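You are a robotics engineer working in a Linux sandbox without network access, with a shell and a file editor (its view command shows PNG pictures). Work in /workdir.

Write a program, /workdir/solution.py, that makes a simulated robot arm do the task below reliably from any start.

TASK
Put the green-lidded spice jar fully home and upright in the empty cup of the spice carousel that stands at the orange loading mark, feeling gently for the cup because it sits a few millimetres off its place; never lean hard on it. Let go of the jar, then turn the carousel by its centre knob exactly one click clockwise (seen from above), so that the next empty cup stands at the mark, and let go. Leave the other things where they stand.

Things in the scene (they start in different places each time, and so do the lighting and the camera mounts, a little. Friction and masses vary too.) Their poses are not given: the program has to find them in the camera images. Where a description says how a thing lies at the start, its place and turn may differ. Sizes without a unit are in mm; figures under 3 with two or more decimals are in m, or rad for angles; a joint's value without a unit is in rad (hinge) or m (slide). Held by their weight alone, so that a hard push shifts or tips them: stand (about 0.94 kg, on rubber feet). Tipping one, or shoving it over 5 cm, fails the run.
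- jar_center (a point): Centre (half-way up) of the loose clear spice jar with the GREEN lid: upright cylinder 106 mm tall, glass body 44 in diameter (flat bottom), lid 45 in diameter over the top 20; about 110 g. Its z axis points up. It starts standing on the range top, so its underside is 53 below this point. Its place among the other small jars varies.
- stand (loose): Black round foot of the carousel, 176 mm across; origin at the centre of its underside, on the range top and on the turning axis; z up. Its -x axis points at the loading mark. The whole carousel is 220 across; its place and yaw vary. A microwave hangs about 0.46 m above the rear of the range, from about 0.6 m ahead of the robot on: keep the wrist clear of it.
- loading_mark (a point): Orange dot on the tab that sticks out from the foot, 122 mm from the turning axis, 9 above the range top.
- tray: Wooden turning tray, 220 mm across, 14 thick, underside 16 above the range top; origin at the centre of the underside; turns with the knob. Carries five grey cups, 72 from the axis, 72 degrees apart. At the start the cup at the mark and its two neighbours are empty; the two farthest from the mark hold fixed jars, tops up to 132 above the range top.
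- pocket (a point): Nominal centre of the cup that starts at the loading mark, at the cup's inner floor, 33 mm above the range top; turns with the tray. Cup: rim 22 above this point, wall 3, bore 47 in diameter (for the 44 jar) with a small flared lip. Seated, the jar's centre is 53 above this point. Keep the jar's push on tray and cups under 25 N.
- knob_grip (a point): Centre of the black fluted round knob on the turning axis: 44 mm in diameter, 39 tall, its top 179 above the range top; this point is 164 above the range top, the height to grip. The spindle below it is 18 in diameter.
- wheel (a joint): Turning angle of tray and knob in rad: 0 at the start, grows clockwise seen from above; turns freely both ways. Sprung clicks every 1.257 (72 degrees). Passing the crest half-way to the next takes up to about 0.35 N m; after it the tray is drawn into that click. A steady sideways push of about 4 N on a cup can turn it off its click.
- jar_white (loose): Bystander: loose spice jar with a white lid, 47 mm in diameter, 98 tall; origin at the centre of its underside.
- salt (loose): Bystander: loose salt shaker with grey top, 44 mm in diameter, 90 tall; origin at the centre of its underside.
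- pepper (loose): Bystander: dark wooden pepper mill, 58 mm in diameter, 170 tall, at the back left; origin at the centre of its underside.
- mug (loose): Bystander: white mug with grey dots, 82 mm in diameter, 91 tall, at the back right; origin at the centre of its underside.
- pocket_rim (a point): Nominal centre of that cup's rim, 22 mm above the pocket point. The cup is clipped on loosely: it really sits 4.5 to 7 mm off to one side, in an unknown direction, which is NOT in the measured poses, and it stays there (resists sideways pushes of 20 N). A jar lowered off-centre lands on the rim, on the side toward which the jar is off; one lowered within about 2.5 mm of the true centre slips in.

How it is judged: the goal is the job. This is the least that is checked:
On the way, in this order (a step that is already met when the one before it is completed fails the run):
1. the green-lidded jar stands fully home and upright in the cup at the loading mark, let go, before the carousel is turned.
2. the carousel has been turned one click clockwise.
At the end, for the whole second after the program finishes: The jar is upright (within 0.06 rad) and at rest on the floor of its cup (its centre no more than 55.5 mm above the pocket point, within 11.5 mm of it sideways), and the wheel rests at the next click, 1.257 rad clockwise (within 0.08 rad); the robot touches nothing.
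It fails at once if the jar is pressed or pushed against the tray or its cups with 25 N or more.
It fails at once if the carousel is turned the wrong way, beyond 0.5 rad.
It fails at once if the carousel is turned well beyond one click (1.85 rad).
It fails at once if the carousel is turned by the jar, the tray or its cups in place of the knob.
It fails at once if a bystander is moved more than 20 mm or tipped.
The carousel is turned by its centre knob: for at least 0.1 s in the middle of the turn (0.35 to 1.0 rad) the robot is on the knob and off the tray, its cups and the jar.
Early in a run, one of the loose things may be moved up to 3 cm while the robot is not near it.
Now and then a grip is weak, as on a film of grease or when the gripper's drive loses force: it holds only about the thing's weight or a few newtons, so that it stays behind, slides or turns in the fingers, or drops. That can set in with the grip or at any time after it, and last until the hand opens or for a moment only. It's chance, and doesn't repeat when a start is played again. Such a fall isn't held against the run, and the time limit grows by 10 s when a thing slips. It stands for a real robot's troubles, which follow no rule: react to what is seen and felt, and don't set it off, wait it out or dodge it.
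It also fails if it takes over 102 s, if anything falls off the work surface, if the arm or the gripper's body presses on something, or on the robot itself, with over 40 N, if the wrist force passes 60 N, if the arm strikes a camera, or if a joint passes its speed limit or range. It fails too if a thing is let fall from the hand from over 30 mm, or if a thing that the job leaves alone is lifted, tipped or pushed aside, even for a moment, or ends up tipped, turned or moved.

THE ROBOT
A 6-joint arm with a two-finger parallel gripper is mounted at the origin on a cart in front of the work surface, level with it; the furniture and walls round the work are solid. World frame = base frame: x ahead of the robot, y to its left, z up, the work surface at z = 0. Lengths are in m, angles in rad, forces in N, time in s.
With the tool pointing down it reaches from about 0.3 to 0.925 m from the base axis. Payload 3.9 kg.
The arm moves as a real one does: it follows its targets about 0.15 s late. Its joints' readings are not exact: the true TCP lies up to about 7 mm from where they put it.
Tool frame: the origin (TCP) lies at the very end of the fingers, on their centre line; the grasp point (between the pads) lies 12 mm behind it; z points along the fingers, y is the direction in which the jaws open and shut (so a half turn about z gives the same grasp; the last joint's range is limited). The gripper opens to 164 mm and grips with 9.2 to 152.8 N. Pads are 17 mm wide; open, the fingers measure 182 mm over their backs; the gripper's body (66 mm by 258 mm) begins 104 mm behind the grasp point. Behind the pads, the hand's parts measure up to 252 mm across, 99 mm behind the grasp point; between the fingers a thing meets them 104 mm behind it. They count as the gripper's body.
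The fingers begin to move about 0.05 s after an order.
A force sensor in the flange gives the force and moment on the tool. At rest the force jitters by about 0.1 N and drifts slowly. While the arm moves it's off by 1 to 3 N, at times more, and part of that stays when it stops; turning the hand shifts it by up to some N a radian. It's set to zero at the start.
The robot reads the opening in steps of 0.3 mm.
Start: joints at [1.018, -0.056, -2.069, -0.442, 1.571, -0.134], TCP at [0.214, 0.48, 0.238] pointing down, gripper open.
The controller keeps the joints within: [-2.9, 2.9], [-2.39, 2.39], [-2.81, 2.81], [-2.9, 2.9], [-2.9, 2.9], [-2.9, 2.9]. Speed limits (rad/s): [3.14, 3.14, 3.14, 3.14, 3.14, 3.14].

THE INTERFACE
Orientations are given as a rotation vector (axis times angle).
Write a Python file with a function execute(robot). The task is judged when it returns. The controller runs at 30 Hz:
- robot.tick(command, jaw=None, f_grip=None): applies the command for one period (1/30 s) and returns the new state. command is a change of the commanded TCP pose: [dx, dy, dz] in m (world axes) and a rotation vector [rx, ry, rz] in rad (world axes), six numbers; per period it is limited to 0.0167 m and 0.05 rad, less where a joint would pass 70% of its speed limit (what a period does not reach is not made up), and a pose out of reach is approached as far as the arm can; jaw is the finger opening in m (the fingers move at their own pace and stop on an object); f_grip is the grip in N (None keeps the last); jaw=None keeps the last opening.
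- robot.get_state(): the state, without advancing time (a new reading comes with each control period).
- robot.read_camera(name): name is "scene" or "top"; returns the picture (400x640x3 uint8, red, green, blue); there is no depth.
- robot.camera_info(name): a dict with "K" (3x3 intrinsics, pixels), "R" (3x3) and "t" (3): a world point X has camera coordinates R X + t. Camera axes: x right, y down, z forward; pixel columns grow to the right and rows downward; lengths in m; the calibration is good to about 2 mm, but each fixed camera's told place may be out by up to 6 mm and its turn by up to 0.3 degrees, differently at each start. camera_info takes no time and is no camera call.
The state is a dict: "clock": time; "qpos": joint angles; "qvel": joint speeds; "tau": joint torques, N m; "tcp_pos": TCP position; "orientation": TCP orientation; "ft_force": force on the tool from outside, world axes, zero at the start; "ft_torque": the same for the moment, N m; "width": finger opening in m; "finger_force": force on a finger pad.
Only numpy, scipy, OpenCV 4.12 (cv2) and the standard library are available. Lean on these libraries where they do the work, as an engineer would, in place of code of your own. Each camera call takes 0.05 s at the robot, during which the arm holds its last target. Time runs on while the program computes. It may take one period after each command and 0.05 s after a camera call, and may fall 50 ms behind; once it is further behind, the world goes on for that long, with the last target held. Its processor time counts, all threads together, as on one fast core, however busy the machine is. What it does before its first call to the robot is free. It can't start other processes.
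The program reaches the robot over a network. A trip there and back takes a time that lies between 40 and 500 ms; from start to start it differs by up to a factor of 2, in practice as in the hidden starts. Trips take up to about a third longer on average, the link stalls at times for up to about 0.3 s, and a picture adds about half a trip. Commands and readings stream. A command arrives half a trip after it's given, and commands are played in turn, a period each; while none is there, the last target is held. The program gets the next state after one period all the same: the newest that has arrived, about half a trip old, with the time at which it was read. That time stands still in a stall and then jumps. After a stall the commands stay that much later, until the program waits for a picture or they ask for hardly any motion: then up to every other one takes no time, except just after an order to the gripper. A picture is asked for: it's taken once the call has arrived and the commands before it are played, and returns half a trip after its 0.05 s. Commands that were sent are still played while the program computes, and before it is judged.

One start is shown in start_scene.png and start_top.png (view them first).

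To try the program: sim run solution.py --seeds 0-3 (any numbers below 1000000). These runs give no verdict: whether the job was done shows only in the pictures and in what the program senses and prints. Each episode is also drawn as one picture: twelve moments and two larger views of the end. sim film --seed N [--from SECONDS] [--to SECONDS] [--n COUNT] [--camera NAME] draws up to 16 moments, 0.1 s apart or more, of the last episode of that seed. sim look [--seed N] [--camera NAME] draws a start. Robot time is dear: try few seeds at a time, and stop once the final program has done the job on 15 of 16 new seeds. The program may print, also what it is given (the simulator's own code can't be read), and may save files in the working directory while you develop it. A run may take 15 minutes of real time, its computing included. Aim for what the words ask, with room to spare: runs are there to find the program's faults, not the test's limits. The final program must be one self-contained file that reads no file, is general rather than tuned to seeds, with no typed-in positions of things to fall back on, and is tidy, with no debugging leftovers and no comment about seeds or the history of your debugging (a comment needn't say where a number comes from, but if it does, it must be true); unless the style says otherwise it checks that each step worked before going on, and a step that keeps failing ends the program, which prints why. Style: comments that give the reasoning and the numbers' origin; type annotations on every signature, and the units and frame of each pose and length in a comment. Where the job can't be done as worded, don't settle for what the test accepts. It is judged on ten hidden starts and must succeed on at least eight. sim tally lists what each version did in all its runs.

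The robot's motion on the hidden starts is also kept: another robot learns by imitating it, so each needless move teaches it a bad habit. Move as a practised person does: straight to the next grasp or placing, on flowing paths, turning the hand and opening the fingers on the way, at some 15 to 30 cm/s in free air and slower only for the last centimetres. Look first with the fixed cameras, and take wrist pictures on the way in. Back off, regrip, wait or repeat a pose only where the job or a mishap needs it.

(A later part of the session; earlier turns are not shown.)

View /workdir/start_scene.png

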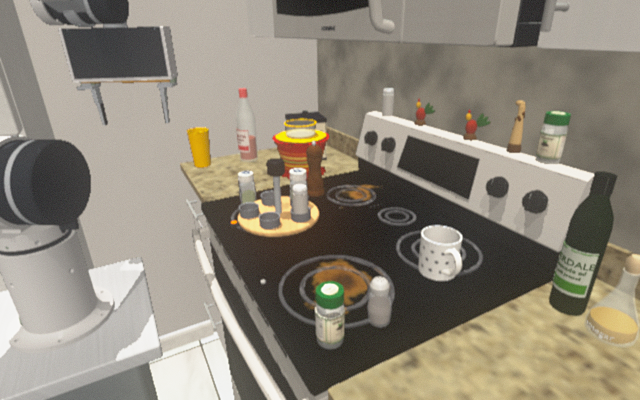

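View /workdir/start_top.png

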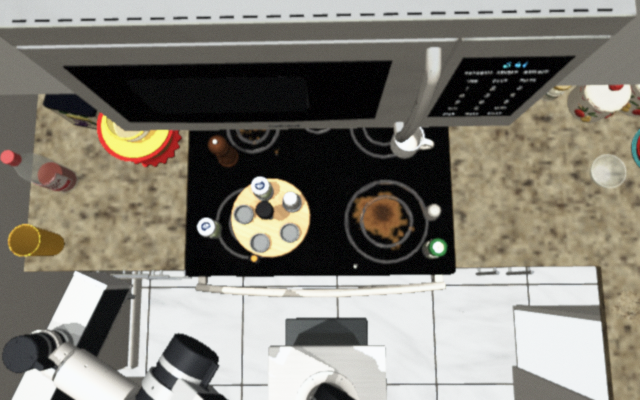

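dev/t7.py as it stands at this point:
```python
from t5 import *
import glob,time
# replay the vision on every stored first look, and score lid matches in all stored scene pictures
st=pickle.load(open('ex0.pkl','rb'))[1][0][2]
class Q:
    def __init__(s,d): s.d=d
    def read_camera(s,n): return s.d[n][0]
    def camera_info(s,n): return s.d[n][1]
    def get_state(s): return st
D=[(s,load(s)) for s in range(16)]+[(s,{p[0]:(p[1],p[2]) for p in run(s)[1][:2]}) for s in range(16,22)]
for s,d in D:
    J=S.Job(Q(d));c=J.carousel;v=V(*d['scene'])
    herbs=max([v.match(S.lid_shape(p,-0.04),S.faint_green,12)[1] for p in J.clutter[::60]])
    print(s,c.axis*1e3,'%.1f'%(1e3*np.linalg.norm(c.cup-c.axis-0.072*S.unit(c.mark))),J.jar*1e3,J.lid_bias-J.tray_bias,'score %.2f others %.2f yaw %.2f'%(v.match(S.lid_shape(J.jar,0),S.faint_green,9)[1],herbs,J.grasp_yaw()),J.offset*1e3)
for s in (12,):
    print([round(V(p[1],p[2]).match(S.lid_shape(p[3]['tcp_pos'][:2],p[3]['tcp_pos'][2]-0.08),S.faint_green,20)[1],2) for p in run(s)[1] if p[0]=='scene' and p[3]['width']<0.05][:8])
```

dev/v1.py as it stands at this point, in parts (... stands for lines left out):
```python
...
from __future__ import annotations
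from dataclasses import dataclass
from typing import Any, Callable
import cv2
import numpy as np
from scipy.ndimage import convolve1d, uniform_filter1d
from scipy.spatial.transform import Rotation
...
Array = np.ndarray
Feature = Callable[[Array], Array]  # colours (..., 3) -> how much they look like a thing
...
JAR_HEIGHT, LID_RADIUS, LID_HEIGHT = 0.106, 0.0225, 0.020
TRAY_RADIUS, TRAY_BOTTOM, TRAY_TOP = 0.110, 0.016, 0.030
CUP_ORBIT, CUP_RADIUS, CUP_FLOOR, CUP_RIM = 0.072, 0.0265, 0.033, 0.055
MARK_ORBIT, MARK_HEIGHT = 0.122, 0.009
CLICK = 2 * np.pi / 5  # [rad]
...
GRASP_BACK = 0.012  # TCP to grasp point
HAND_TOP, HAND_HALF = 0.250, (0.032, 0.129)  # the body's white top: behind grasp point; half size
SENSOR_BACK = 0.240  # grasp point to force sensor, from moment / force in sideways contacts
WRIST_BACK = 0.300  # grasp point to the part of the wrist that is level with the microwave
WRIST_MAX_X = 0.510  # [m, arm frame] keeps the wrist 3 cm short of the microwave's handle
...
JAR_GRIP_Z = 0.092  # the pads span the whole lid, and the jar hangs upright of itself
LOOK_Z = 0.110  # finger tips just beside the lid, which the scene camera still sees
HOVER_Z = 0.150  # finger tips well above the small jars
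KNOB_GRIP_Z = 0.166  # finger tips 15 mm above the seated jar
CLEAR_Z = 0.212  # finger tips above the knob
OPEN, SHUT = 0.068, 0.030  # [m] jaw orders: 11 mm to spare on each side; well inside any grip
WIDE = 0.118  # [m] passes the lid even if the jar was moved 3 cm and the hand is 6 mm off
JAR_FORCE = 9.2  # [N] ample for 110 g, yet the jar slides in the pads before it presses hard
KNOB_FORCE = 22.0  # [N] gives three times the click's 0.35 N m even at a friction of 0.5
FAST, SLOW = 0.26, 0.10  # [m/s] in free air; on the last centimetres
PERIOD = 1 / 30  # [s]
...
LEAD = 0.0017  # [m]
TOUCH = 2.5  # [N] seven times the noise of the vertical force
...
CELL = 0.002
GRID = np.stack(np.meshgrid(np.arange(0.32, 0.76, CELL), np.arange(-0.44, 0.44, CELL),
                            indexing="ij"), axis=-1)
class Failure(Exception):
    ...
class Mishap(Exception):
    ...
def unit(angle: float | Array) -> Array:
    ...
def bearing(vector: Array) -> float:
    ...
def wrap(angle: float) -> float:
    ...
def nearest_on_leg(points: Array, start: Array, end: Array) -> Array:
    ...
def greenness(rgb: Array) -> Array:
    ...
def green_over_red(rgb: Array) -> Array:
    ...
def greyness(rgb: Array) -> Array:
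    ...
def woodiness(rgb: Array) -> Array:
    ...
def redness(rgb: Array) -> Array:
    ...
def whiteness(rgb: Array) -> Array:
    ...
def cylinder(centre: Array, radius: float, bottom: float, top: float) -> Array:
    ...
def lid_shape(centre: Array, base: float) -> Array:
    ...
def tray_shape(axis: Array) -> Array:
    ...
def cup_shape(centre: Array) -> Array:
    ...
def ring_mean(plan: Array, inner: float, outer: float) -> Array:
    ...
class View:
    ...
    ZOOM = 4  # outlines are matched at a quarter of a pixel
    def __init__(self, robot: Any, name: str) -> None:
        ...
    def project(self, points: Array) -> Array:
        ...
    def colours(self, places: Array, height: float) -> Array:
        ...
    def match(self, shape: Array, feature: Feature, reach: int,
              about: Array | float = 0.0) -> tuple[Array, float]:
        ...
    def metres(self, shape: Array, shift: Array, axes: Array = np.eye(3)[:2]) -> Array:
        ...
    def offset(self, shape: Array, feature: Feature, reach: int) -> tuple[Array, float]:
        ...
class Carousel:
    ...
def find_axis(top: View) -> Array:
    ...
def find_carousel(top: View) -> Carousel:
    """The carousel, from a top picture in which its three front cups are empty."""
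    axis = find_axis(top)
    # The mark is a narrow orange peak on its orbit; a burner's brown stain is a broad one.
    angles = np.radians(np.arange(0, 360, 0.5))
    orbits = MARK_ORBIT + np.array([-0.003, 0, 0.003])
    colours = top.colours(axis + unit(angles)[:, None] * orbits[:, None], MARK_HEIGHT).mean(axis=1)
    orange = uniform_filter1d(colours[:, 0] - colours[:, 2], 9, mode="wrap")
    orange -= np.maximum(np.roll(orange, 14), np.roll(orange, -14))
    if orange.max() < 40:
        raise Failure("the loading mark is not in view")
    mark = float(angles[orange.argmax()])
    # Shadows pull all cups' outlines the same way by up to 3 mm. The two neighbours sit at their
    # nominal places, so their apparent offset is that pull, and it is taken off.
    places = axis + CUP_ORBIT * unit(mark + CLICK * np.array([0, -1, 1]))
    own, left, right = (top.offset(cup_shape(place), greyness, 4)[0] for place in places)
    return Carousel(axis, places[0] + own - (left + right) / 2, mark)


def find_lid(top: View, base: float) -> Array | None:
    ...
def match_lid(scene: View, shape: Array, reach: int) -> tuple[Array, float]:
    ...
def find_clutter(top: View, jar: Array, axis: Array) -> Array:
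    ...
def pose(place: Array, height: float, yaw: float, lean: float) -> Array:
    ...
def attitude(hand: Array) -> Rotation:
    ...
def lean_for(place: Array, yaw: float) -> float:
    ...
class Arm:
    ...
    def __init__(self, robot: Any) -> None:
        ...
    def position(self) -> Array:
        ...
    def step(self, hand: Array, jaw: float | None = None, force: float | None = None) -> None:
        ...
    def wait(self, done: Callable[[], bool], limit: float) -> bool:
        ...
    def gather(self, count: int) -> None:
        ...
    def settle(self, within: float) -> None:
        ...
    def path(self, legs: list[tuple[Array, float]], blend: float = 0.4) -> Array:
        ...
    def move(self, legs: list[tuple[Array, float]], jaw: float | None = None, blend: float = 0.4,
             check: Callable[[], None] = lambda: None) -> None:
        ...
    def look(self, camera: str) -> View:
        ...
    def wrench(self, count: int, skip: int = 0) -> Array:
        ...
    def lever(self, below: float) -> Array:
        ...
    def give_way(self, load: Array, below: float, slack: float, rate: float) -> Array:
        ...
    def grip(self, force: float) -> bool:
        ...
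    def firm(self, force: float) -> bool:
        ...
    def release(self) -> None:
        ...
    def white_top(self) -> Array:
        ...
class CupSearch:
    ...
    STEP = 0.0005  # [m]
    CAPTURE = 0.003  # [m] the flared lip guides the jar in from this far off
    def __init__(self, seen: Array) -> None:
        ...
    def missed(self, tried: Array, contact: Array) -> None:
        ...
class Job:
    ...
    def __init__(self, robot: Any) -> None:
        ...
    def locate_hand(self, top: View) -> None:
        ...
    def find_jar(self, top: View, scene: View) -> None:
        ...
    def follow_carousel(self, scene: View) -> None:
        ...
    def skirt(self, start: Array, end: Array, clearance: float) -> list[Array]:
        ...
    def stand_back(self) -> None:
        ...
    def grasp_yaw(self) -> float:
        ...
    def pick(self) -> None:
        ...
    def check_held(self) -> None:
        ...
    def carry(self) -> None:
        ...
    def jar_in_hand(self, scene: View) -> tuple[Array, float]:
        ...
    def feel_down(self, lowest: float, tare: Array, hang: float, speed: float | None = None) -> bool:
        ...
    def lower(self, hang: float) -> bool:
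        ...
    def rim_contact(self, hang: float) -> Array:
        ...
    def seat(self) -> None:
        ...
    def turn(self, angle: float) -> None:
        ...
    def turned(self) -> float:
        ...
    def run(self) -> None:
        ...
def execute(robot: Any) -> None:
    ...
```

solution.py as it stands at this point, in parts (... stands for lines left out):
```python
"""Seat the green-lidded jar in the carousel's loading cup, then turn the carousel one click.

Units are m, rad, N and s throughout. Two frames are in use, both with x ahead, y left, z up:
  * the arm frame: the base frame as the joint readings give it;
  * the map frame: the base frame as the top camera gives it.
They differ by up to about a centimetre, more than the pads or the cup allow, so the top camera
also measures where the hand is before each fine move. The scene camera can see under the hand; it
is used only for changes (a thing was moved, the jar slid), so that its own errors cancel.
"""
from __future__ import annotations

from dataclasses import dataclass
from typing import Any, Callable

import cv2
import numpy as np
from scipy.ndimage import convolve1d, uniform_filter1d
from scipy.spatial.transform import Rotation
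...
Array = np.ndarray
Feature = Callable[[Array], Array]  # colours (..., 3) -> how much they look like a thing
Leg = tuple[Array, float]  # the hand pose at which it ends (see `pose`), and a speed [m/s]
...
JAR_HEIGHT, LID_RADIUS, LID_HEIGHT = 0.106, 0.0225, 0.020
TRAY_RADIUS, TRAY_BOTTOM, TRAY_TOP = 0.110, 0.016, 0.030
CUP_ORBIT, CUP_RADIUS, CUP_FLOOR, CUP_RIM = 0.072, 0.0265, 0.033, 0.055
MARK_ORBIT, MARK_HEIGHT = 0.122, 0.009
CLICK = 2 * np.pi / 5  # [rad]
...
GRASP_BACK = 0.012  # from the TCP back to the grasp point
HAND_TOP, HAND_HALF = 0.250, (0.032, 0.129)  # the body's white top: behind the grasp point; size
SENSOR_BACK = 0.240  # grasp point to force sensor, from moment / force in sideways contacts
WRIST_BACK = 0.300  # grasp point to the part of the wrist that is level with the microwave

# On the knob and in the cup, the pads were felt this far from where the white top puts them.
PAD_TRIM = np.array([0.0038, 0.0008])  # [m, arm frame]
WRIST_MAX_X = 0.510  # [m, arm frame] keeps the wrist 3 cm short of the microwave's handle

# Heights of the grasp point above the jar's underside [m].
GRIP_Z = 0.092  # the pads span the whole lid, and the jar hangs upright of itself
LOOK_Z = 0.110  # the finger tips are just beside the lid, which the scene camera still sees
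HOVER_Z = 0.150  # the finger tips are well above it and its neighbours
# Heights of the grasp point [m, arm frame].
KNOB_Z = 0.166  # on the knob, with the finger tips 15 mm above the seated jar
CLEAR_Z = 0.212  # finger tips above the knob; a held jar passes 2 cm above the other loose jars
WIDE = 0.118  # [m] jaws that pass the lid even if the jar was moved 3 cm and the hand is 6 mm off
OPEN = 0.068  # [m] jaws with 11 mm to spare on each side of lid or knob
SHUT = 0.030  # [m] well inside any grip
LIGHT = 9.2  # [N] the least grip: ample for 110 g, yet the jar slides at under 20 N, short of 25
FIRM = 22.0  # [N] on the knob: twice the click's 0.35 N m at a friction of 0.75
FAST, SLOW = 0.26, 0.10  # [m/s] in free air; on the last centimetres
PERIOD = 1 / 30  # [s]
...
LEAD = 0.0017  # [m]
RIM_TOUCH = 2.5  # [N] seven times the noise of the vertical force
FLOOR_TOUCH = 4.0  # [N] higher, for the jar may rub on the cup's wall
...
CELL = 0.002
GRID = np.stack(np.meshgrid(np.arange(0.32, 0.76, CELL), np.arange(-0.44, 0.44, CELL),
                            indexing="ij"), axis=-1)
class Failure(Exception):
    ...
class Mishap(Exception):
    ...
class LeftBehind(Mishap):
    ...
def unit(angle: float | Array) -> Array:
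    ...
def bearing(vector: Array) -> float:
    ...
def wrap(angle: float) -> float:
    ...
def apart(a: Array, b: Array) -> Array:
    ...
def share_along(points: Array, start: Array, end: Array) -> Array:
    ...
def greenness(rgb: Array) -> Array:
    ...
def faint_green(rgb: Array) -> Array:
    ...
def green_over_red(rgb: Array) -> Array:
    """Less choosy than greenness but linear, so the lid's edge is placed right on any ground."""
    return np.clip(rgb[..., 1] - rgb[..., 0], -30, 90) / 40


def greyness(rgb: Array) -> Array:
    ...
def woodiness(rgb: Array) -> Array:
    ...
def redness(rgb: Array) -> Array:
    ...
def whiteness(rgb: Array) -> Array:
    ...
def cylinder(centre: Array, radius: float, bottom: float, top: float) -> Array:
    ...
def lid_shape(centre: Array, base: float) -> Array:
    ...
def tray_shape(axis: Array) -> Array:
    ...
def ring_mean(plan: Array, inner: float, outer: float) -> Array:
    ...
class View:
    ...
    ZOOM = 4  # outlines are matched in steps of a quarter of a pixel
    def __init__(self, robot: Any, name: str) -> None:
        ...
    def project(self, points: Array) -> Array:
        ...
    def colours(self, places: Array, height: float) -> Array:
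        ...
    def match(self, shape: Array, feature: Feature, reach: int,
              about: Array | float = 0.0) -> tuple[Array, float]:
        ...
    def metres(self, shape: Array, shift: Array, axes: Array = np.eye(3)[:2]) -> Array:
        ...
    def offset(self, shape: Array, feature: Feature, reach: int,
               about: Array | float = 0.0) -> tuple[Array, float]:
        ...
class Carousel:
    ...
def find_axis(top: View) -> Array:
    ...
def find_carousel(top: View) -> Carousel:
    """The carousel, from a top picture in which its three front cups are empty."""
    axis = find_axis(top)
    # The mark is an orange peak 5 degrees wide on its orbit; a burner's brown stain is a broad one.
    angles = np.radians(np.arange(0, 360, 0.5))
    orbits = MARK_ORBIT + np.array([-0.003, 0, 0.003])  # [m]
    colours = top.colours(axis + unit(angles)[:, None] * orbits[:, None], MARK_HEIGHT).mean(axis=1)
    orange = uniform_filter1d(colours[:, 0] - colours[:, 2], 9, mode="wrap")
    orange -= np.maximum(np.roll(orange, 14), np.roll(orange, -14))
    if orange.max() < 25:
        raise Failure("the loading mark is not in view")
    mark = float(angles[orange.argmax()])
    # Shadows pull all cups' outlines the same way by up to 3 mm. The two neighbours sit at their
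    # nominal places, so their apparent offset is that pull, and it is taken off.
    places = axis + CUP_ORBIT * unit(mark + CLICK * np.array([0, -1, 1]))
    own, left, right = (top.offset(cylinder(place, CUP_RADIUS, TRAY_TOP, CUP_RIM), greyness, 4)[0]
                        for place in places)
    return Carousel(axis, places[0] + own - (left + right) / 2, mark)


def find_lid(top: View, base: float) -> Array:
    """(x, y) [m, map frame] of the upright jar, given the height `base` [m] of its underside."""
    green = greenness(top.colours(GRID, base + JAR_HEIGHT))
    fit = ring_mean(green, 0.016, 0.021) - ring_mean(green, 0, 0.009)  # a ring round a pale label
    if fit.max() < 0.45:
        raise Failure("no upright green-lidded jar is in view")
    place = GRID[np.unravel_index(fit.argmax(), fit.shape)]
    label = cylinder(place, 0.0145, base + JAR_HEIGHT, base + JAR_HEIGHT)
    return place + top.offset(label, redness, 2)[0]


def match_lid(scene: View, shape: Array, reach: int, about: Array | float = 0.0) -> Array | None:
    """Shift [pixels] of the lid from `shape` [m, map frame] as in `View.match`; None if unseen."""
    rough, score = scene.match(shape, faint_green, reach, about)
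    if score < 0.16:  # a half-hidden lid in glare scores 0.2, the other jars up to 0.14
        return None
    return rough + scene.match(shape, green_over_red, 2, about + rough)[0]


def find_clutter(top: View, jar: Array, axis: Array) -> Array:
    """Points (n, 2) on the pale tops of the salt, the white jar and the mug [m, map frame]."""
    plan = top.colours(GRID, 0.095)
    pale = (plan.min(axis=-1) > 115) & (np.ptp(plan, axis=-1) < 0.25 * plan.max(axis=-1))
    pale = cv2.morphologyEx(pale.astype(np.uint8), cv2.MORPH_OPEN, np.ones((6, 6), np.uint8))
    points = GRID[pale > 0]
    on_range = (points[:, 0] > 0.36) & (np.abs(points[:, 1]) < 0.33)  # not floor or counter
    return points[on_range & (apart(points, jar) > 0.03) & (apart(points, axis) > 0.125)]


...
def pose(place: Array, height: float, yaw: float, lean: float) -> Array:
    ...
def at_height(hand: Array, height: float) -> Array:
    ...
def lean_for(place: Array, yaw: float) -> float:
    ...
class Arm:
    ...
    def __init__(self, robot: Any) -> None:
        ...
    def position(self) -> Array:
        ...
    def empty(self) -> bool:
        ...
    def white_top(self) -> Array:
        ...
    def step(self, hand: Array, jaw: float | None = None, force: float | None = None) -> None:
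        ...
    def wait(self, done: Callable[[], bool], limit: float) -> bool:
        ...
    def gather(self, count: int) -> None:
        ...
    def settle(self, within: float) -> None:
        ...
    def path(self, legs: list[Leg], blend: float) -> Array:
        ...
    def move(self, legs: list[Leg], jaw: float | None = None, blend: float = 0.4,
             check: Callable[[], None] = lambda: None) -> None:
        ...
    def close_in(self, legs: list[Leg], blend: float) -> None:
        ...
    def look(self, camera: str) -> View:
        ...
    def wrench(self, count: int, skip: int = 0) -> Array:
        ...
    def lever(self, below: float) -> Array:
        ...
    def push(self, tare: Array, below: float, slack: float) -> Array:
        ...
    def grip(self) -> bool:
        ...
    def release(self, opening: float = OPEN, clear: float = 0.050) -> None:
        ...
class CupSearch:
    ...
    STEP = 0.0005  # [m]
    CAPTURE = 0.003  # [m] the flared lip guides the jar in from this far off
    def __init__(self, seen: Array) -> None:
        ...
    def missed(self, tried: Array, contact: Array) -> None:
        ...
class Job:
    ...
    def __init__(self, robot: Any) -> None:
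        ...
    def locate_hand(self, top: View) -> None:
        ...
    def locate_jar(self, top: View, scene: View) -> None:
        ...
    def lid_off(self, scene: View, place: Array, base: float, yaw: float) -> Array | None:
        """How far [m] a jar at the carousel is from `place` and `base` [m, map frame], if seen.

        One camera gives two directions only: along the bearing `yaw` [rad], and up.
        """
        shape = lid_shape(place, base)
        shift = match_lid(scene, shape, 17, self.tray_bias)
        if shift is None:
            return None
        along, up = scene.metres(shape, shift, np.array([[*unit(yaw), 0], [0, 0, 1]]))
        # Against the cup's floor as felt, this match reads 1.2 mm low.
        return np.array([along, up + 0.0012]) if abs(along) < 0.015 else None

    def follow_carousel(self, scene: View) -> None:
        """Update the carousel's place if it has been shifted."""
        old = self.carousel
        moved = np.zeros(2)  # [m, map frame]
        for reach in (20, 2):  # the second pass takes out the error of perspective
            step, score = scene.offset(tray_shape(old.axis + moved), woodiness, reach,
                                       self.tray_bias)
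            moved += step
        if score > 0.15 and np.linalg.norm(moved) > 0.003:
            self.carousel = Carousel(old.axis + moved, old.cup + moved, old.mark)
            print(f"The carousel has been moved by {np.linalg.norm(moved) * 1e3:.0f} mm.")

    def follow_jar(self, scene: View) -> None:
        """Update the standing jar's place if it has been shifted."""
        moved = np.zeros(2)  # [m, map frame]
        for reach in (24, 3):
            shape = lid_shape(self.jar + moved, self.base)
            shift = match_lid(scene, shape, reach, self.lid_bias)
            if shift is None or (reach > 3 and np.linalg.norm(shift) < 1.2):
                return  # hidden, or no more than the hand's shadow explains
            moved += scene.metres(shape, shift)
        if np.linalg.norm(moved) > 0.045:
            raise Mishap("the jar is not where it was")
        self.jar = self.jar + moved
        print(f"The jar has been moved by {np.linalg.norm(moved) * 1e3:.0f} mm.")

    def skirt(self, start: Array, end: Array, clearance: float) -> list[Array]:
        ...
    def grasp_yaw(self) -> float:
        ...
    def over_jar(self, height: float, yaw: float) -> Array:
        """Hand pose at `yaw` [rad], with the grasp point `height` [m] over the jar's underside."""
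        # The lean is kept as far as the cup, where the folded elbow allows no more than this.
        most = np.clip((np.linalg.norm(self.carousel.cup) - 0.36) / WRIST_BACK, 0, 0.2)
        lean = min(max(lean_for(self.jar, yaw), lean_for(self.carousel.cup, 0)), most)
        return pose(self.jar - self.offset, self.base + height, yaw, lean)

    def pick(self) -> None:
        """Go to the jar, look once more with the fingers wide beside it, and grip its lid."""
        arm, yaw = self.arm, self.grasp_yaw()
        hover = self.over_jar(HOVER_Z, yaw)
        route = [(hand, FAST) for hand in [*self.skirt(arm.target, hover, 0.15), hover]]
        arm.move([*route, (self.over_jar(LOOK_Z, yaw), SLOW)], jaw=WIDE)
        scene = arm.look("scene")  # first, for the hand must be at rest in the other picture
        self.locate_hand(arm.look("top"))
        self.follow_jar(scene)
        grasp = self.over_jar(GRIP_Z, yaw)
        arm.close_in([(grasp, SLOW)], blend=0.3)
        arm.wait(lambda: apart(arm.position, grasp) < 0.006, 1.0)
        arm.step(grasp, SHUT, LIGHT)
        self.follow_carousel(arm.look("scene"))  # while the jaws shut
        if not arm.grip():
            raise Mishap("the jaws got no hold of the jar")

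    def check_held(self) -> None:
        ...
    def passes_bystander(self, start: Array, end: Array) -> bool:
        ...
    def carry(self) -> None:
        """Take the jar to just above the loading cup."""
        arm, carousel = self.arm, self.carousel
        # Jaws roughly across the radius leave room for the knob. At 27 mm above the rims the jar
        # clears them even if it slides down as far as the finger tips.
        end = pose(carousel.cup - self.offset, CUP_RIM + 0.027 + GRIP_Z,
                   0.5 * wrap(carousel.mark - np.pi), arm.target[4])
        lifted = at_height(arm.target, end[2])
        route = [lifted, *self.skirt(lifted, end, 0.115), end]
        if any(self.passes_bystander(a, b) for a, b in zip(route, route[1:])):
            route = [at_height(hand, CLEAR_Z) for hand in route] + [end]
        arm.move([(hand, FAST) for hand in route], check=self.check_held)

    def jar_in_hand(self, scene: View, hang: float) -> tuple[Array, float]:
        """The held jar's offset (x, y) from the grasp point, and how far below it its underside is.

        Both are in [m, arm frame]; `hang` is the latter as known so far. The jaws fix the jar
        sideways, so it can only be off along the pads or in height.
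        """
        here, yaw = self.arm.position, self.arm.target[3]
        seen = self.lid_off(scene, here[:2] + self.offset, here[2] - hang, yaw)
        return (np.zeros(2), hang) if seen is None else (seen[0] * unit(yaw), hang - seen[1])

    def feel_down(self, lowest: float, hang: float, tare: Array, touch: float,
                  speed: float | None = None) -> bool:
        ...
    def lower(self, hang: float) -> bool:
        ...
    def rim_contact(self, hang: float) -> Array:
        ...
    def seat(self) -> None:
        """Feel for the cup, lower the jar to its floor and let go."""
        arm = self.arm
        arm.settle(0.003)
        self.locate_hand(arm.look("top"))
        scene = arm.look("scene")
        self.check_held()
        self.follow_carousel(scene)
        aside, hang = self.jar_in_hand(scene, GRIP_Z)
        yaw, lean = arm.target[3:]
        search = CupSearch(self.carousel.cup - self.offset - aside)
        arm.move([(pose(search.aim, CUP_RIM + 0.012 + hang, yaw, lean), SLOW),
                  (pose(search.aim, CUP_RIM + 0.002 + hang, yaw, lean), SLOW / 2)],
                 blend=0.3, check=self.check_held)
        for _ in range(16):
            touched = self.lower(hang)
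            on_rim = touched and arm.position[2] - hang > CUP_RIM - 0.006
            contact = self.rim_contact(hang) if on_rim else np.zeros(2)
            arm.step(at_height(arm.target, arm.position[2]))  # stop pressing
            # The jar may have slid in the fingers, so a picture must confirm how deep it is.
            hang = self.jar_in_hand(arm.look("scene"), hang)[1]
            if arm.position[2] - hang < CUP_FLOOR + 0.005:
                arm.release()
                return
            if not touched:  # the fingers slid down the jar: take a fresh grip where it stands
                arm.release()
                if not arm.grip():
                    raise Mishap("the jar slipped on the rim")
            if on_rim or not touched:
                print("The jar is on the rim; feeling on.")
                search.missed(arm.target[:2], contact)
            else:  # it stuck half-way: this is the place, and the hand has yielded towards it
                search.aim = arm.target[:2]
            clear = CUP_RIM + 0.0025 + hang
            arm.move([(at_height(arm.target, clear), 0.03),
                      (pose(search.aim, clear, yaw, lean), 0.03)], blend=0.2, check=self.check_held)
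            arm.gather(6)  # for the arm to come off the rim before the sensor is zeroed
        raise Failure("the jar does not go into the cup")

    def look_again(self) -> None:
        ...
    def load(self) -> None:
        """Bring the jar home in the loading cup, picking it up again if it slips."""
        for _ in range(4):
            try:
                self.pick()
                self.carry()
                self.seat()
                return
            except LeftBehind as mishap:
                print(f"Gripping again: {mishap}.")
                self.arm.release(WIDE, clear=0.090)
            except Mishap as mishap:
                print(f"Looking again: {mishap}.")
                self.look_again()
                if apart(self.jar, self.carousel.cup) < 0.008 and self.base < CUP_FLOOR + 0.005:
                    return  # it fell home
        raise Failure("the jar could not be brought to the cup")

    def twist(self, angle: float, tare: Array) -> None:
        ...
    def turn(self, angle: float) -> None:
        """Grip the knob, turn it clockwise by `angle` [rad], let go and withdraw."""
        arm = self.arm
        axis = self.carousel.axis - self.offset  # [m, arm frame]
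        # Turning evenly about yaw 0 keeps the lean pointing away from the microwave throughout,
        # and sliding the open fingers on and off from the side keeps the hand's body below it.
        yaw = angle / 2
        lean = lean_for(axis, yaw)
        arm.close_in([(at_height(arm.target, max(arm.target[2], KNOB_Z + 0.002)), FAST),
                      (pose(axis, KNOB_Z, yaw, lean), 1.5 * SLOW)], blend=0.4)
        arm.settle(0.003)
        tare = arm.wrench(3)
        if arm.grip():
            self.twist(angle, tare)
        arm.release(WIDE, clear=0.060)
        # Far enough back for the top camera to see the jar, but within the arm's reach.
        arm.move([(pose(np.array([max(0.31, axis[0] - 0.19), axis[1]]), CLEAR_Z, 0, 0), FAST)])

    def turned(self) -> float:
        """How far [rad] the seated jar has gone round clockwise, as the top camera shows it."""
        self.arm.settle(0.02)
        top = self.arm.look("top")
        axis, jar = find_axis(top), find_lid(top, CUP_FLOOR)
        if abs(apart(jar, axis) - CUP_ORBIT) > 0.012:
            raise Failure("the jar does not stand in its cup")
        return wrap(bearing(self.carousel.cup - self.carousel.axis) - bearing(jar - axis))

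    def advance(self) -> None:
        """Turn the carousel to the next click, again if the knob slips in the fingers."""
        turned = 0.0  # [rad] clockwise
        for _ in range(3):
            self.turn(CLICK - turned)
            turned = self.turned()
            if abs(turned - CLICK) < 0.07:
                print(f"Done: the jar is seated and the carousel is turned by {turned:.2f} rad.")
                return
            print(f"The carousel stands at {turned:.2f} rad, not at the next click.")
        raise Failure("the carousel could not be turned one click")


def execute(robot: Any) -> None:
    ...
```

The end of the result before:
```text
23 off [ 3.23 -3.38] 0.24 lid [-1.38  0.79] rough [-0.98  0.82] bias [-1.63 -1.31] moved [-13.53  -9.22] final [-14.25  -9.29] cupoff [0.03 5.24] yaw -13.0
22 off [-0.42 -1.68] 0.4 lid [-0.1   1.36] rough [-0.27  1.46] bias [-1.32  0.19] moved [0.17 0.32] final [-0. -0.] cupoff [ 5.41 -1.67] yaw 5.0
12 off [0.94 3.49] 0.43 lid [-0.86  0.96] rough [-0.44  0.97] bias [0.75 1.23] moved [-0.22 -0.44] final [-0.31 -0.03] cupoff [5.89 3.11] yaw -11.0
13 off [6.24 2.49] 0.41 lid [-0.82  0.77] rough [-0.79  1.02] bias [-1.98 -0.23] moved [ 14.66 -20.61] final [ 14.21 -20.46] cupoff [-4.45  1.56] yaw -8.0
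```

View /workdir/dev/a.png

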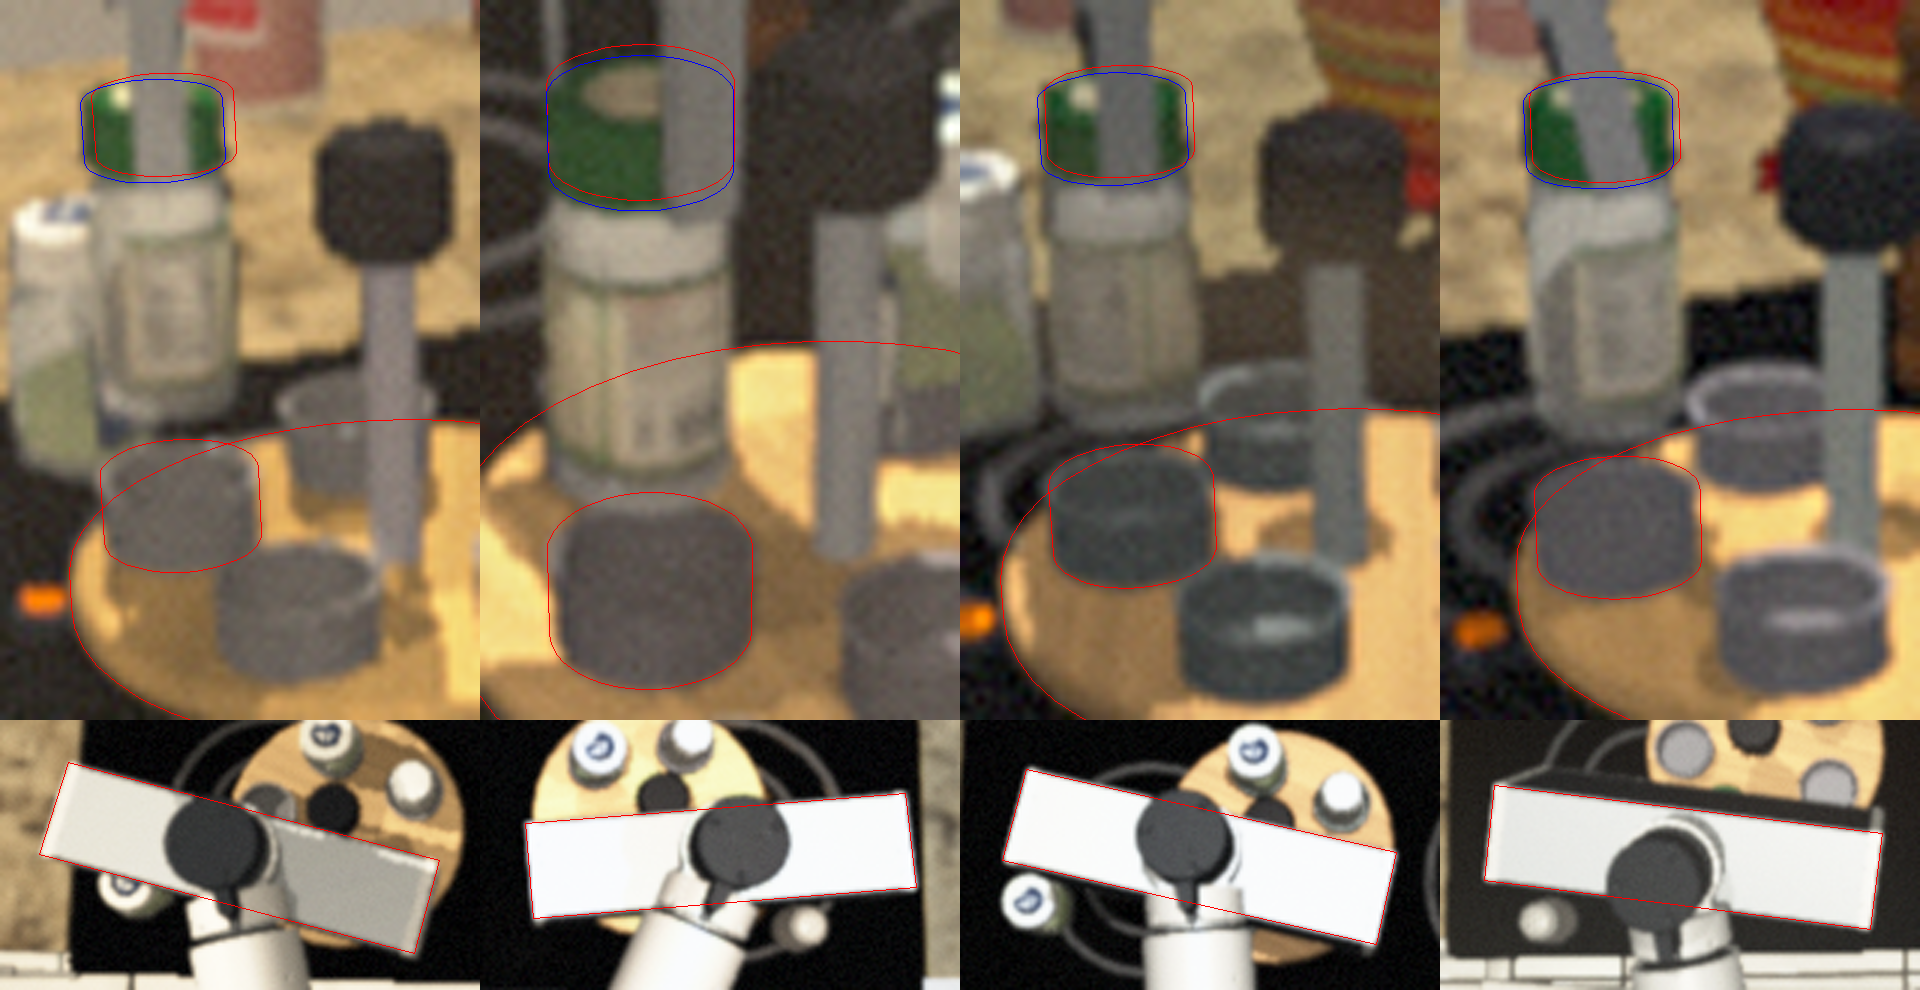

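```bash
cd /workdir; python3 - <<'E'
t=open('solution.py').read()
def rep(a,b,n=1):
    global t
    assert t.count(a)==n,(a,t.count(a)); t=t.replace(a,b)
rep('''    return rough + scene.match(shape, green_over_red, 2, about + rough)[0]''','''    # The ground behind the lid pulls each measure by up to half a pixel, so both are averaged.
    return rough + scene.match(shape, green_over_red, 2, about + rough)[0] / 2''')
rep("Less choosy than greenness but linear, so the lid's edge is placed right on any ground.","Less choosy than greenness, but linear, so a pale ground shifts the lid's edge less.")
rep('''        return (np.zeros(2), hang) if seen is None else (seen[0] * unit(yaw), hang - seen[1])
''','''        if seen is None:
            return np.zeros(2), hang
        along = seen[0] - np.clip(seen[0], -0.001, 0.001)  # the first mm may be the match's error
        return along * unit(yaw), hang - seen[1]
''')
rep('''is used only for changes (a thing was moved, the jar slid), so that its own errors cancel.''','''is used only for differences (a thing was moved, the jar slid), so that its own errors cancel.''')
rep("# The mark is an orange peak 5 degrees wide on its orbit; a burner's brown stain is a broad one.","# The mark is a narrow orange peak on its orbit; a burner's brown stain is a broad one.")
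rep('''        for _ in range(4):
            try:''','''        for _ in range(6):
            try:''')
rep('''        arm.release()
        above = at_height(arm.target, max(arm.target[2], CUP_FLOOR + HOVER_Z))
        arm.move([(above, FAST), (pose(np.array([0.31, above[1]]), CLEAR_Z, 0, 0), FAST)])
''','''        arm.release(WIDE)
        above = at_height(arm.target, max(arm.target[2], CUP_FLOOR + HOVER_Z))
        arm.move([(above, FAST), (pose(np.array([BACK_X, above[1]]), CLEAR_Z, 0, 0), FAST)])
''')
rep('''        # Far enough back for the top camera to see the jar, but within the arm's reach.
        arm.move([(pose(np.array([max(0.31, axis[0] - 0.19), axis[1]]), CLEAR_Z, 0, 0), FAST)])
''','''        # From 19 cm short of the axis the hand no longer hides the jar from the top camera.
        arm.move([(pose(np.array([max(BACK_X, axis[0] - 0.19), axis[1]]), CLEAR_Z, 0, 0), FAST)])
''')
rep('''# Heights of the grasp point above the jar's''','''BACK_X = 0.310  # [m, arm frame] off the range top, and just within the arm's inner reach

# Heights of the grasp point above the jar's''')
rep("handle\n\nBACK_X","handle\nBACK_X")
rep('''        route = [(hand, FAST) for hand in [*self.skirt(arm.target, hover, 0.15), hover]]
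''','''        # The wide fingers pass 15 cm from the axis: clear of the knob even if it has been moved.
        route = [(hand, FAST) for hand in [*self.skirt(arm.target, hover, 0.15), hover]]
''')
rep('''        route = [lifted, *self.skirt(lifted, end, 0.115), end]
''','''        route = [lifted, *self.skirt(lifted, end, TRAY_RADIUS + 0.005), end]
''')
rep('''        # The lean is kept as far as the cup, where the folded elbow allows no more than this.
''','''        # The lean is kept as far as the cup. It draws the wrist in, and the elbow reaches its
        # limit when that comes within about 0.35 m of the base.
''')
rep('''        if np.linalg.norm(moved) > 0.045:
''','''        if np.linalg.norm(moved) > 0.045:  # [m] too far for a shove: something else was matched
''')
rep('''        if score > 0.15 and np.linalg.norm(moved) > 0.003:
''','''        if score > 0.15 and np.linalg.norm(moved) > 0.003:  # [m] well beyond the match's error
''')
rep('''        search = CupSearch(self.carousel.cup - self.offset - aside)
''','''        search = CupSearch(self.carousel.cup - self.offset - aside)
        # In line with the cup by 12 mm above its rim, then straight down to 2 mm above it.
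''')
rep('''            on_rim = touched and arm.position[2] - hang > CUP_RIM - 0.006
''','''            on_rim = touched and arm.position[2] - hang > CUP_RIM - 0.006  # [m] rim or lip
''')
rep('''            clear = CUP_RIM + 0.0025 + hang
''','''            clear = CUP_RIM + 0.0025 + hang  # [m, arm frame] the jar just off the rim
''')
rep('''        if abs(apart(jar, axis) - CUP_ORBIT) > 0.012:
''','''        if abs(apart(jar, axis) - CUP_ORBIT) > 0.012:  # [m] the cup's offset and the jar's play
''')
rep('''            if abs(turned - CLICK) < 0.07:
''','''            if abs(turned - CLICK) < 0.07:  # [rad] the jar's play in its cup alone makes 0.02
''')
rep('''        return np.array([along, up + 0.0012]) if abs(along) < 0.015 else None
''','''        return np.array([along, up + 0.0012]) if abs(along) < 0.015 else None
''')
rep("        # Against the cup's floor as felt, this match reads 1.2 mm low.\n","        # Against the cup's floor as felt, this match reads 1.2 mm low. A match more than 15 mm\n        # aside would be off the pads, so it is not trusted.\n")
rep('''    on_range = (points[:, 0] > 0.36)''','''    # The jar's own label and the tray are pale too; so are the floor and the counter [m bounds].
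    on_range = (points[:, 0] > 0.36)''')
rep("< 0.33)  # not floor or counter","< 0.33)")
rep('''    plan = top.colours(GRID, 0.095)
''','''    plan = top.colours(GRID, 0.095)  # [m] about the height of all three
''')
rep('''    label = cylinder(place, 0.0145, base + JAR_HEIGHT, base + JAR_HEIGHT)
''','''    label = cylinder(place, 0.0145, base + JAR_HEIGHT, base + JAR_HEIGHT)  # [m] radius as seen
''')
open('solution.py','w').write(t)
E
awk 'length>100{print FILENAME": "FNR}' solution.py; python3 -m pyflakes solution.py 2>&1 | head; cd dev; python3 t7.py | head -8; sed -n '/^class Job/,$p' ../solution.py
```

```text
0 [518.    71.51] 6.4 [519.76 278.79] [-0.01  0.44] score 0.53 others 0.10 yaw -0.10 [9.38 2.36]
1 [498.81 -24.32] 6.6 [ 533.66 -234.49] [1.88 0.81] score 0.53 others 0.05 yaw -0.10 [0.75 5.8 ]
2 [511.55   5.44] 6.2 [ 552.28 -192.5 ] [-1.19 -0.02] score 0.52 others 0.05 yaw -0.10 [8.61 3.16]
3 [514.07  69.21] 5.4 [ 441.3  -217.14] [-1.38 -0.57] score 0.69 others 0.12 yaw -0.10 [ 4.07 -2.9 ]
4 [486.11 125.86] 5.3 [ 504.2  -237.81] [2.09 0.18] score 0.68 others 0.05 yaw -0.10 [2.46 0.83]
5 [519.23  92.47] 6.3 [437.06 312.49] [-0.47  1.08] score 0.76 others 0.14 yaw -0.10 [ 5.4  -0.46]
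6 [524.02  98.89] 4.1 [ 396.16 -188.13] [-0.28 -0.29] score 0.75 others 0.09 yaw -0.10 [ 2.67 -0.89]
7 [499.41 141.54] 6.8 [ 487.4  -232.51] [-0.95  1.07] score 0.69 others 0.07 yaw -0.10 [ 2.76 -0.26]
class Job:
    """The steps of the task, and what is known of the scene."""

    def __init__(self, robot: Any) -> None:
        self.arm = Arm(robot)
        top, scene = self.arm.look("top"), self.arm.look("scene")
        self.offset = np.zeros(2)  # map frame minus arm frame (x, y) near the hand [m]
        self.locate_hand(top)
        self.carousel = find_carousel(top)
        # Where the scene camera shows the tray, against where the map puts it [pixels].
        self.tray_bias = scene.match(tray_shape(self.carousel.axis), woodiness, 12)[0]
        self.locate_jar(top, scene)

    def locate_hand(self, top: View) -> None:
        """Measure the offset of the two frames about here; keep the last if the hand is hidden."""
        offset, score = top.offset(self.arm.white_top(), whiteness, 10)
        if score > 0.1:
            self.offset = offset + PAD_TRIM

    def locate_jar(self, top: View, scene: View) -> None:
        """Find the loose jar and its neighbours in two pictures with the arm out of the way."""
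        self.jar, self.base = find_lid(top, 0.0), 0.0  # (x, y); underside's height [m, map frame]
        if apart(self.jar, self.carousel.axis) < TRAY_RADIUS:  # it fell there: in a cup, or on one
            seen = self.lid_off(scene, find_lid(top, CUP_FLOOR), CUP_FLOOR, 0.0)
            self.base = CUP_RIM if seen is None else CUP_FLOOR + seen[1]
            self.jar = find_lid(top, self.base)
        self.clutter = find_clutter(top, self.jar, self.carousel.axis)
        bias = match_lid(scene, lid_shape(self.jar, self.base), 5, self.tray_bias)
        self.lid_bias = self.tray_bias if bias is None else self.tray_bias + bias  # [pixels]

    def lid_off(self, scene: View, place: Array, base: float, yaw: float) -> Array | None:
        """How far [m] a jar at the carousel is from `place` and `base` [m, map frame], if seen.

        One camera gives two directions only: along the bearing `yaw` [rad], and up.
        """
        shape = lid_shape(place, base)
        shift = match_lid(scene, shape, 17, self.tray_bias)
        if shift is None:
            return None
        along, up = scene.metres(shape, shift, np.array([[*unit(yaw), 0], [0, 0, 1]]))
        # Against the cup's floor as felt, this match reads 1.2 mm low. A match more than 15 mm
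        # aside would be off the pads, so it is not trusted.
        return np.array([along, up + 0.0012]) if abs(along) < 0.015 else None

    def follow_carousel(self, scene: View) -> None:
        """Update the carousel's place if it has been shifted."""
        old = self.carousel
        moved = np.zeros(2)  # [m, map frame]
        for reach in (20, 2):  # the second pass takes out the error of perspective
            step, score = scene.offset(tray_shape(old.axis + moved), woodiness, reach,
                                       self.tray_bias)
            moved += step
        if score > 0.15 and np.linalg.norm(moved) > 0.003:  # [m] well beyond the match's error
            self.carousel = Carousel(old.axis + moved, old.cup + moved, old.mark)
            print(f"The carousel has been moved by {np.linalg.norm(moved) * 1e3:.0f} mm.")

    def follow_jar(self, scene: View) -> None:
        """Update the standing jar's place if it has been shifted."""
        moved = np.zeros(2)  # [m, map frame]
        for reach in (24, 3):
            shape = lid_shape(self.jar + moved, self.base)
            shift = match_lid(scene, shape, reach, self.lid_bias)
            if shift is None or (reach > 3 and np.linalg.norm(shift) < 1.2):
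                return  # hidden, or no more than the hand's shadow explains
            moved += scene.metres(shape, shift)
        if np.linalg.norm(moved) > 0.045:  # [m] too far for a shove: something else was matched
            raise Mishap("the jar is not where it was")
        self.jar = self.jar + moved
        print(f"The jar has been moved by {np.linalg.norm(moved) * 1e3:.0f} mm.")

    def skirt(self, start: Array, end: Array, clearance: float) -> list[Array]:
        """The hand pose, if one is needed, that takes a leg round the front of the knob.

        `start` and `end` are hand poses; `clearance` [m] is kept from the turning axis.
        """
        axis = self.carousel.axis - self.offset
        share = share_along(axis, start, end)
        via = start + share * (end - start)
        if apart(via, axis) >= clearance or not 0.05 < share < 0.9:
            return []
        side = unit(bearing(end - start) + np.pi / 2)
        via[:2] = axis - np.sign(side[0]) * side * clearance
        return [via]

    def grasp_yaw(self) -> float:
        """Yaw [rad] for picking that keeps the fingers away from the jar's neighbours."""
        if self.base > 0:  # on the carousel, the jaws must lie across the radius
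            return wrap(2 * bearing(self.jar - self.carousel.axis)) / 2
        # A slightly negative yaw shuts the jaws nearly along the scene camera's line of sight, so
        # they centre the jar in the direction in which that camera measures worst. Near the
        # microwave it matters more, for there the long hand must lie parallel to its front.
        yaws = np.linspace(-0.7, 0.7, 29)
        cost = np.abs(yaws + 0.1) * (0.04 if self.jar[0] > WRIST_MAX_X else 0.02)  # [m per rad]
        if len(self.clutter):
            across = (WIDE / 2 + 0.005) * unit(yaws + np.pi / 2)
            fingers = self.jar + np.stack([across, -across])
            room = apart(fingers[:, :, None], self.clutter).min(axis=(0, 2))
            cost -= np.minimum(room, 0.045)  # [m] enough even if a neighbour is moved by 3 cm
        return float(yaws[cost.argmin()])

    def over_jar(self, height: float, yaw: float) -> Array:
        """Hand pose at `yaw` [rad], with the grasp point `height` [m] over the jar's underside."""
        # The lean is kept as far as the cup. It draws the wrist in, and the elbow reaches its
        # limit when that comes within about 0.35 m of the base.
        most = np.clip((np.linalg.norm(self.carousel.cup) - 0.36) / WRIST_BACK, 0, 0.2)
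        lean = min(max(lean_for(self.jar, yaw), lean_for(self.carousel.cup, 0)), most)
        return pose(self.jar - self.offset, self.base + height, yaw, lean)

    def pick(self) -> None:
        """Go to the jar, look once more with the fingers wide beside it, and grip its lid."""
        arm, yaw = self.arm, self.grasp_yaw()
        hover = self.over_jar(HOVER_Z, yaw)
        # The wide fingers pass 15 cm from the axis: clear of the knob even if it has been moved.
        route = [(hand, FAST) for hand in [*self.skirt(arm.target, hover, 0.15), hover]]
        arm.move([*route, (self.over_jar(LOOK_Z, yaw), SLOW)], jaw=WIDE)
        scene = arm.look("scene")  # first, for the hand must be at rest in the other picture
        self.locate_hand(arm.look("top"))
        self.follow_jar(scene)
        grasp = self.over_jar(GRIP_Z, yaw)
        arm.close_in([(grasp, SLOW)], blend=0.3)
        arm.wait(lambda: apart(arm.position, grasp) < 0.006, 1.0)
        arm.step(grasp, SHUT, LIGHT)
        self.follow_carousel(arm.look("scene"))  # while the jaws shut
        if not arm.grip():
            raise Mishap("the jaws got no hold of the jar")

    def check_held(self) -> None:
        """Raise a Mishap if the jar has gone from the fingers."""
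        if self.arm.empty:
            if self.base == 0 and apart(self.arm.position, self.jar - self.offset) < 0.010:
                raise LeftBehind("the jar stayed behind")
            raise Mishap("the jar slipped out of the fingers")

    def passes_bystander(self, start: Array, end: Array) -> bool:
        """Whether a jar carried between two hand poses comes within 4 cm of a bystander ahead."""
        clutter = self.clutter - self.offset
        share = share_along(clutter, start, end)
        gap = apart(clutter, start + np.outer(share, end - start)) - LID_RADIUS
        return bool(np.any((share > 0) & (gap < 0.04)))

    def carry(self) -> None:
        """Take the jar to just above the loading cup."""
        arm, carousel = self.arm, self.carousel
        # Jaws roughly across the radius leave room for the knob. At 27 mm above the rims the jar
        # clears them even if it slides down as far as the finger tips.
        end = pose(carousel.cup - self.offset, CUP_RIM + 0.027 + GRIP_Z,
                   0.5 * wrap(carousel.mark - np.pi), arm.target[4])
        lifted = at_height(arm.target, end[2])
        route = [lifted, *self.skirt(lifted, end, TRAY_RADIUS + 0.005), end]
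        if any(self.passes_bystander(a, b) for a, b in zip(route, route[1:])):
            route = [at_height(hand, CLEAR_Z) for hand in route] + [end]
        arm.move([(hand, FAST) for hand in route], check=self.check_held)

    def jar_in_hand(self, scene: View, hang: float) -> tuple[Array, float]:
        """The held jar's offset (x, y) from the grasp point, and how far below it its underside is.

        Both are in [m, arm frame]; `hang` is the latter as known so far. The jaws fix the jar
        sideways, so it can only be off along the pads or in height.
        """
        here, yaw = self.arm.position, self.arm.target[3]
        seen = self.lid_off(scene, here[:2] + self.offset, here[2] - hang, yaw)
        if seen is None:
            return np.zeros(2), hang
        along = seen[0] - np.clip(seen[0], -0.001, 0.001)  # the first mm may be the match's error
        return along * unit(yaw), hang - seen[1]

    def feel_down(self, lowest: float, hang: float, tare: Array, touch: float,
                  speed: float | None = None) -> bool:
        """Lower the jar's underside to `lowest` [m, arm frame]; say if `touch` [N] stops it first.

        The underside is `hang` [m] below the grasp point, and `tare` is the wrench in free air.
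        Without a `speed` [m/s] the descent is held to LEAD. All the while the hand yields to the
        cup's lip and wall, long before the 4 N that would turn the tray off its click.
        """
        arm = self.arm
        for _ in range(round(8 / PERIOD)):
            self.check_held()
            pressed = [each["ft_force"][2] - tare[2] > touch for each in arm.readings[-4:]]
            if all(pressed):  # a jar that slides off the lip presses only for a moment
                return True
            hand, creep = arm.target.copy(), arm.position[2] - LEAD
            if pressed[-1]:
                hand[2] = max(hand[2], creep)
            elif (arm.position[2] if speed is None else hand[2]) < lowest + hang:
                return False
            elif speed is None:
                hand[2] = np.clip(creep, hand[2] - 0.0005, hand[2])
            else:
                hand[2] -= speed * PERIOD
            hand[:2] += arm.push(tare, hang, slack=0.4) * 0.0015 * PERIOD  # 1.5 mm/s per N
            arm.step(hand)
        raise Failure("the arm does not go down")

    def lower(self, hang: float) -> bool:
        """Lower the jar, its underside `hang` [m] below the grasp point; say whether it touched.

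        It creeps only past the rim and on to the floor, whose heights are known to about 2 mm.
        """
        self.arm.settle(0.003)
        tare = self.arm.wrench(4)
        return (self.feel_down(CUP_RIM - 0.003, hang, tare, RIM_TOUCH)
                or self.feel_down(CUP_FLOOR + 0.0035, hang, tare, FLOOR_TOUCH, speed=0.035)
                or self.feel_down(CUP_FLOOR - 0.005, hang, tare, FLOOR_TOUCH))

    def rim_contact(self, hang: float) -> Array:
        """Where the rim bears on the jar's underside, `hang` [m] below the grasp point.

        The answer is (x, y) from the jar's centre [m, arm frame].
        """
        arm = self.arm
        free = arm.wrench(10, skip=6)  # just before the touch, for the sensor's error wanders
        arm.gather(11)
        load, lever = arm.wrench(10) - free, arm.lever(hang)
        point = (np.array([-load[4], load[3]]) + lever[2] * load[:2]) / max(load[2], RIM_TOUCH)
        return point - lever[:2]

    def seat(self) -> None:
        """Feel for the cup, lower the jar to its floor and let go."""
        arm = self.arm
        arm.settle(0.003)
        self.locate_hand(arm.look("top"))
        scene = arm.look("scene")
        self.check_held()
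        self.follow_carousel(scene)
        aside, hang = self.jar_in_hand(scene, GRIP_Z)
        yaw, lean = arm.target[3:]
        search = CupSearch(self.carousel.cup - self.offset - aside)
        # In line with the cup by 12 mm above its rim, then straight down to 2 mm above it.
        arm.move([(pose(search.aim, CUP_RIM + 0.012 + hang, yaw, lean), SLOW),
                  (pose(search.aim, CUP_RIM + 0.002 + hang, yaw, lean), SLOW / 2)],
                 blend=0.3, check=self.check_held)
        for _ in range(16):
            touched = self.lower(hang)
            on_rim = touched and arm.position[2] - hang > CUP_RIM - 0.006  # [m] rim or lip
            contact = self.rim_contact(hang) if on_rim else np.zeros(2)
            arm.step(at_height(arm.target, arm.position[2]))  # stop pressing
            # The jar may have slid in the fingers, so a picture must confirm how deep it is.
            hang = self.jar_in_hand(arm.look("scene"), hang)[1]
            if arm.position[2] - hang < CUP_FLOOR + 0.005:
                arm.release()
                return
            if not touched:  # the fingers slid down the jar: take a fresh grip where it stands
                arm.release()
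                if not arm.grip():
                    raise Mishap("the jar slipped on the rim")
            if on_rim or not touched:
                print("The jar is on the rim; feeling on.")
                search.missed(arm.target[:2], contact)
            else:  # it stuck half-way: this is the place, and the hand has yielded towards it
                search.aim = arm.target[:2]
            clear = CUP_RIM + 0.0025 + hang  # [m, arm frame] the jar just off the rim
            arm.move([(at_height(arm.target, clear), 0.03),
                      (pose(search.aim, clear, yaw, lean), 0.03)], blend=0.2, check=self.check_held)
            arm.gather(6)  # for the arm to come off the rim before the sensor is zeroed
        raise Failure("the jar does not go into the cup")

    def look_again(self) -> None:
        """Withdraw to where the arm hides nothing on the range top, and find the jar anew."""
        arm = self.arm
        arm.release(WIDE)
        above = at_height(arm.target, max(arm.target[2], CUP_FLOOR + HOVER_Z))
        arm.move([(above, FAST), (pose(np.array([BACK_X, above[1]]), CLEAR_Z, 0, 0), FAST)])
        scene, top = arm.look("scene"), arm.look("top")
        self.follow_carousel(scene)
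        self.locate_jar(top, scene)

    def load(self) -> None:
        """Bring the jar home in the loading cup, picking it up again if it slips."""
        for _ in range(6):
            try:
                self.pick()
                self.carry()
                self.seat()
                return
            except LeftBehind as mishap:
                print(f"Gripping again: {mishap}.")
                self.arm.release(WIDE, clear=0.090)
            except Mishap as mishap:
                print(f"Looking again: {mishap}.")
                self.look_again()
                if apart(self.jar, self.carousel.cup) < 0.008 and self.base < CUP_FLOOR + 0.005:
                    return  # it fell home
        raise Failure("the jar could not be brought to the cup")

    def twist(self, angle: float, tare: Array) -> None:
        """Turn the lightly gripped knob clockwise by `angle` [rad]; `tare` is the free wrench.

        The stand only rests on its feet, so the hand yields to sideways pushes: slowly, for with
        this stiff arm and slow link a quicker answer would overshoot.
        """
        arm = self.arm
        ease = 0.0004 * PERIOD  # [m per N] each period
        for _ in range(round(1 / PERIOD)):
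            push = arm.push(tare, 0.0, slack=1.5)
            if np.linalg.norm(push) < 3:  # [N] centred well enough to squeeze
                break
            arm.step(arm.target + [*(push * ease), 0, 0, 0])
        arm.step(arm.target, SHUT, FIRM)
        yielded = np.zeros(2)  # [m, arm frame]
        for hand in arm.path([(arm.target - [0, 0, 0, angle, 0], FAST)], blend=0.5):
            yielded += arm.push(tare, 0.0, slack=1.5) * ease
            arm.step(hand + [*yielded, 0, 0, 0])
        arm.gather(3)  # the arm is still catching up

    def turn(self, angle: float) -> None:
        """Grip the knob, turn it clockwise by `angle` [rad], let go and withdraw."""
        arm = self.arm
        axis = self.carousel.axis - self.offset  # [m, arm frame]
        # Turning evenly about yaw 0 keeps the lean pointing away from the microwave throughout,
        # and sliding the open fingers on and off from the side keeps the hand's body below it.
        yaw = angle / 2
        lean = lean_for(axis, yaw)
        arm.close_in([(at_height(arm.target, max(arm.target[2], KNOB_Z + 0.002)), FAST),
                      (pose(axis, KNOB_Z, yaw, lean), 1.5 * SLOW)], blend=0.4)
        arm.settle(0.003)
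        tare = arm.wrench(3)
        if arm.grip():
            self.twist(angle, tare)
        arm.release(WIDE, clear=0.060)
        # From 19 cm short of the axis the hand no longer hides the jar from the top camera.
        arm.move([(pose(np.array([max(BACK_X, axis[0] - 0.19), axis[1]]), CLEAR_Z, 0, 0), FAST)])

    def turned(self) -> float:
        """How far [rad] the seated jar has gone round clockwise, as the top camera shows it."""
        self.arm.settle(0.02)
        top = self.arm.look("top")
        axis, jar = find_axis(top), find_lid(top, CUP_FLOOR)
        if abs(apart(jar, axis) - CUP_ORBIT) > 0.012:  # [m] the cup's offset and the jar's play
            raise Failure("the jar does not stand in its cup")
        return wrap(bearing(self.carousel.cup - self.carousel.axis) - bearing(jar - axis))

    def advance(self) -> None:
        """Turn the carousel to the next click, again if the knob slips in the fingers."""
        turned = 0.0  # [rad] clockwise
        for _ in range(3):
            self.turn(CLICK - turned)
            turned = self.turned()
            if abs(turned - CLICK) < 0.07:  # [rad] the jar's play in its cup alone makes 0.02
                print(f"Done: the jar is seated and the carousel is turned by {turned:.2f} rad.")
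                return
            print(f"The carousel stands at {turned:.2f} rad, not at the next click.")
        raise Failure("the carousel could not be turned one click")


def execute(robot: Any) -> None:
    """Do the task, or print why it had to stop."""
    try:
        job = Job(robot)
        job.load()
        job.advance()
    except Failure as failure:
        print(f"Stopped: {failure}.")
```

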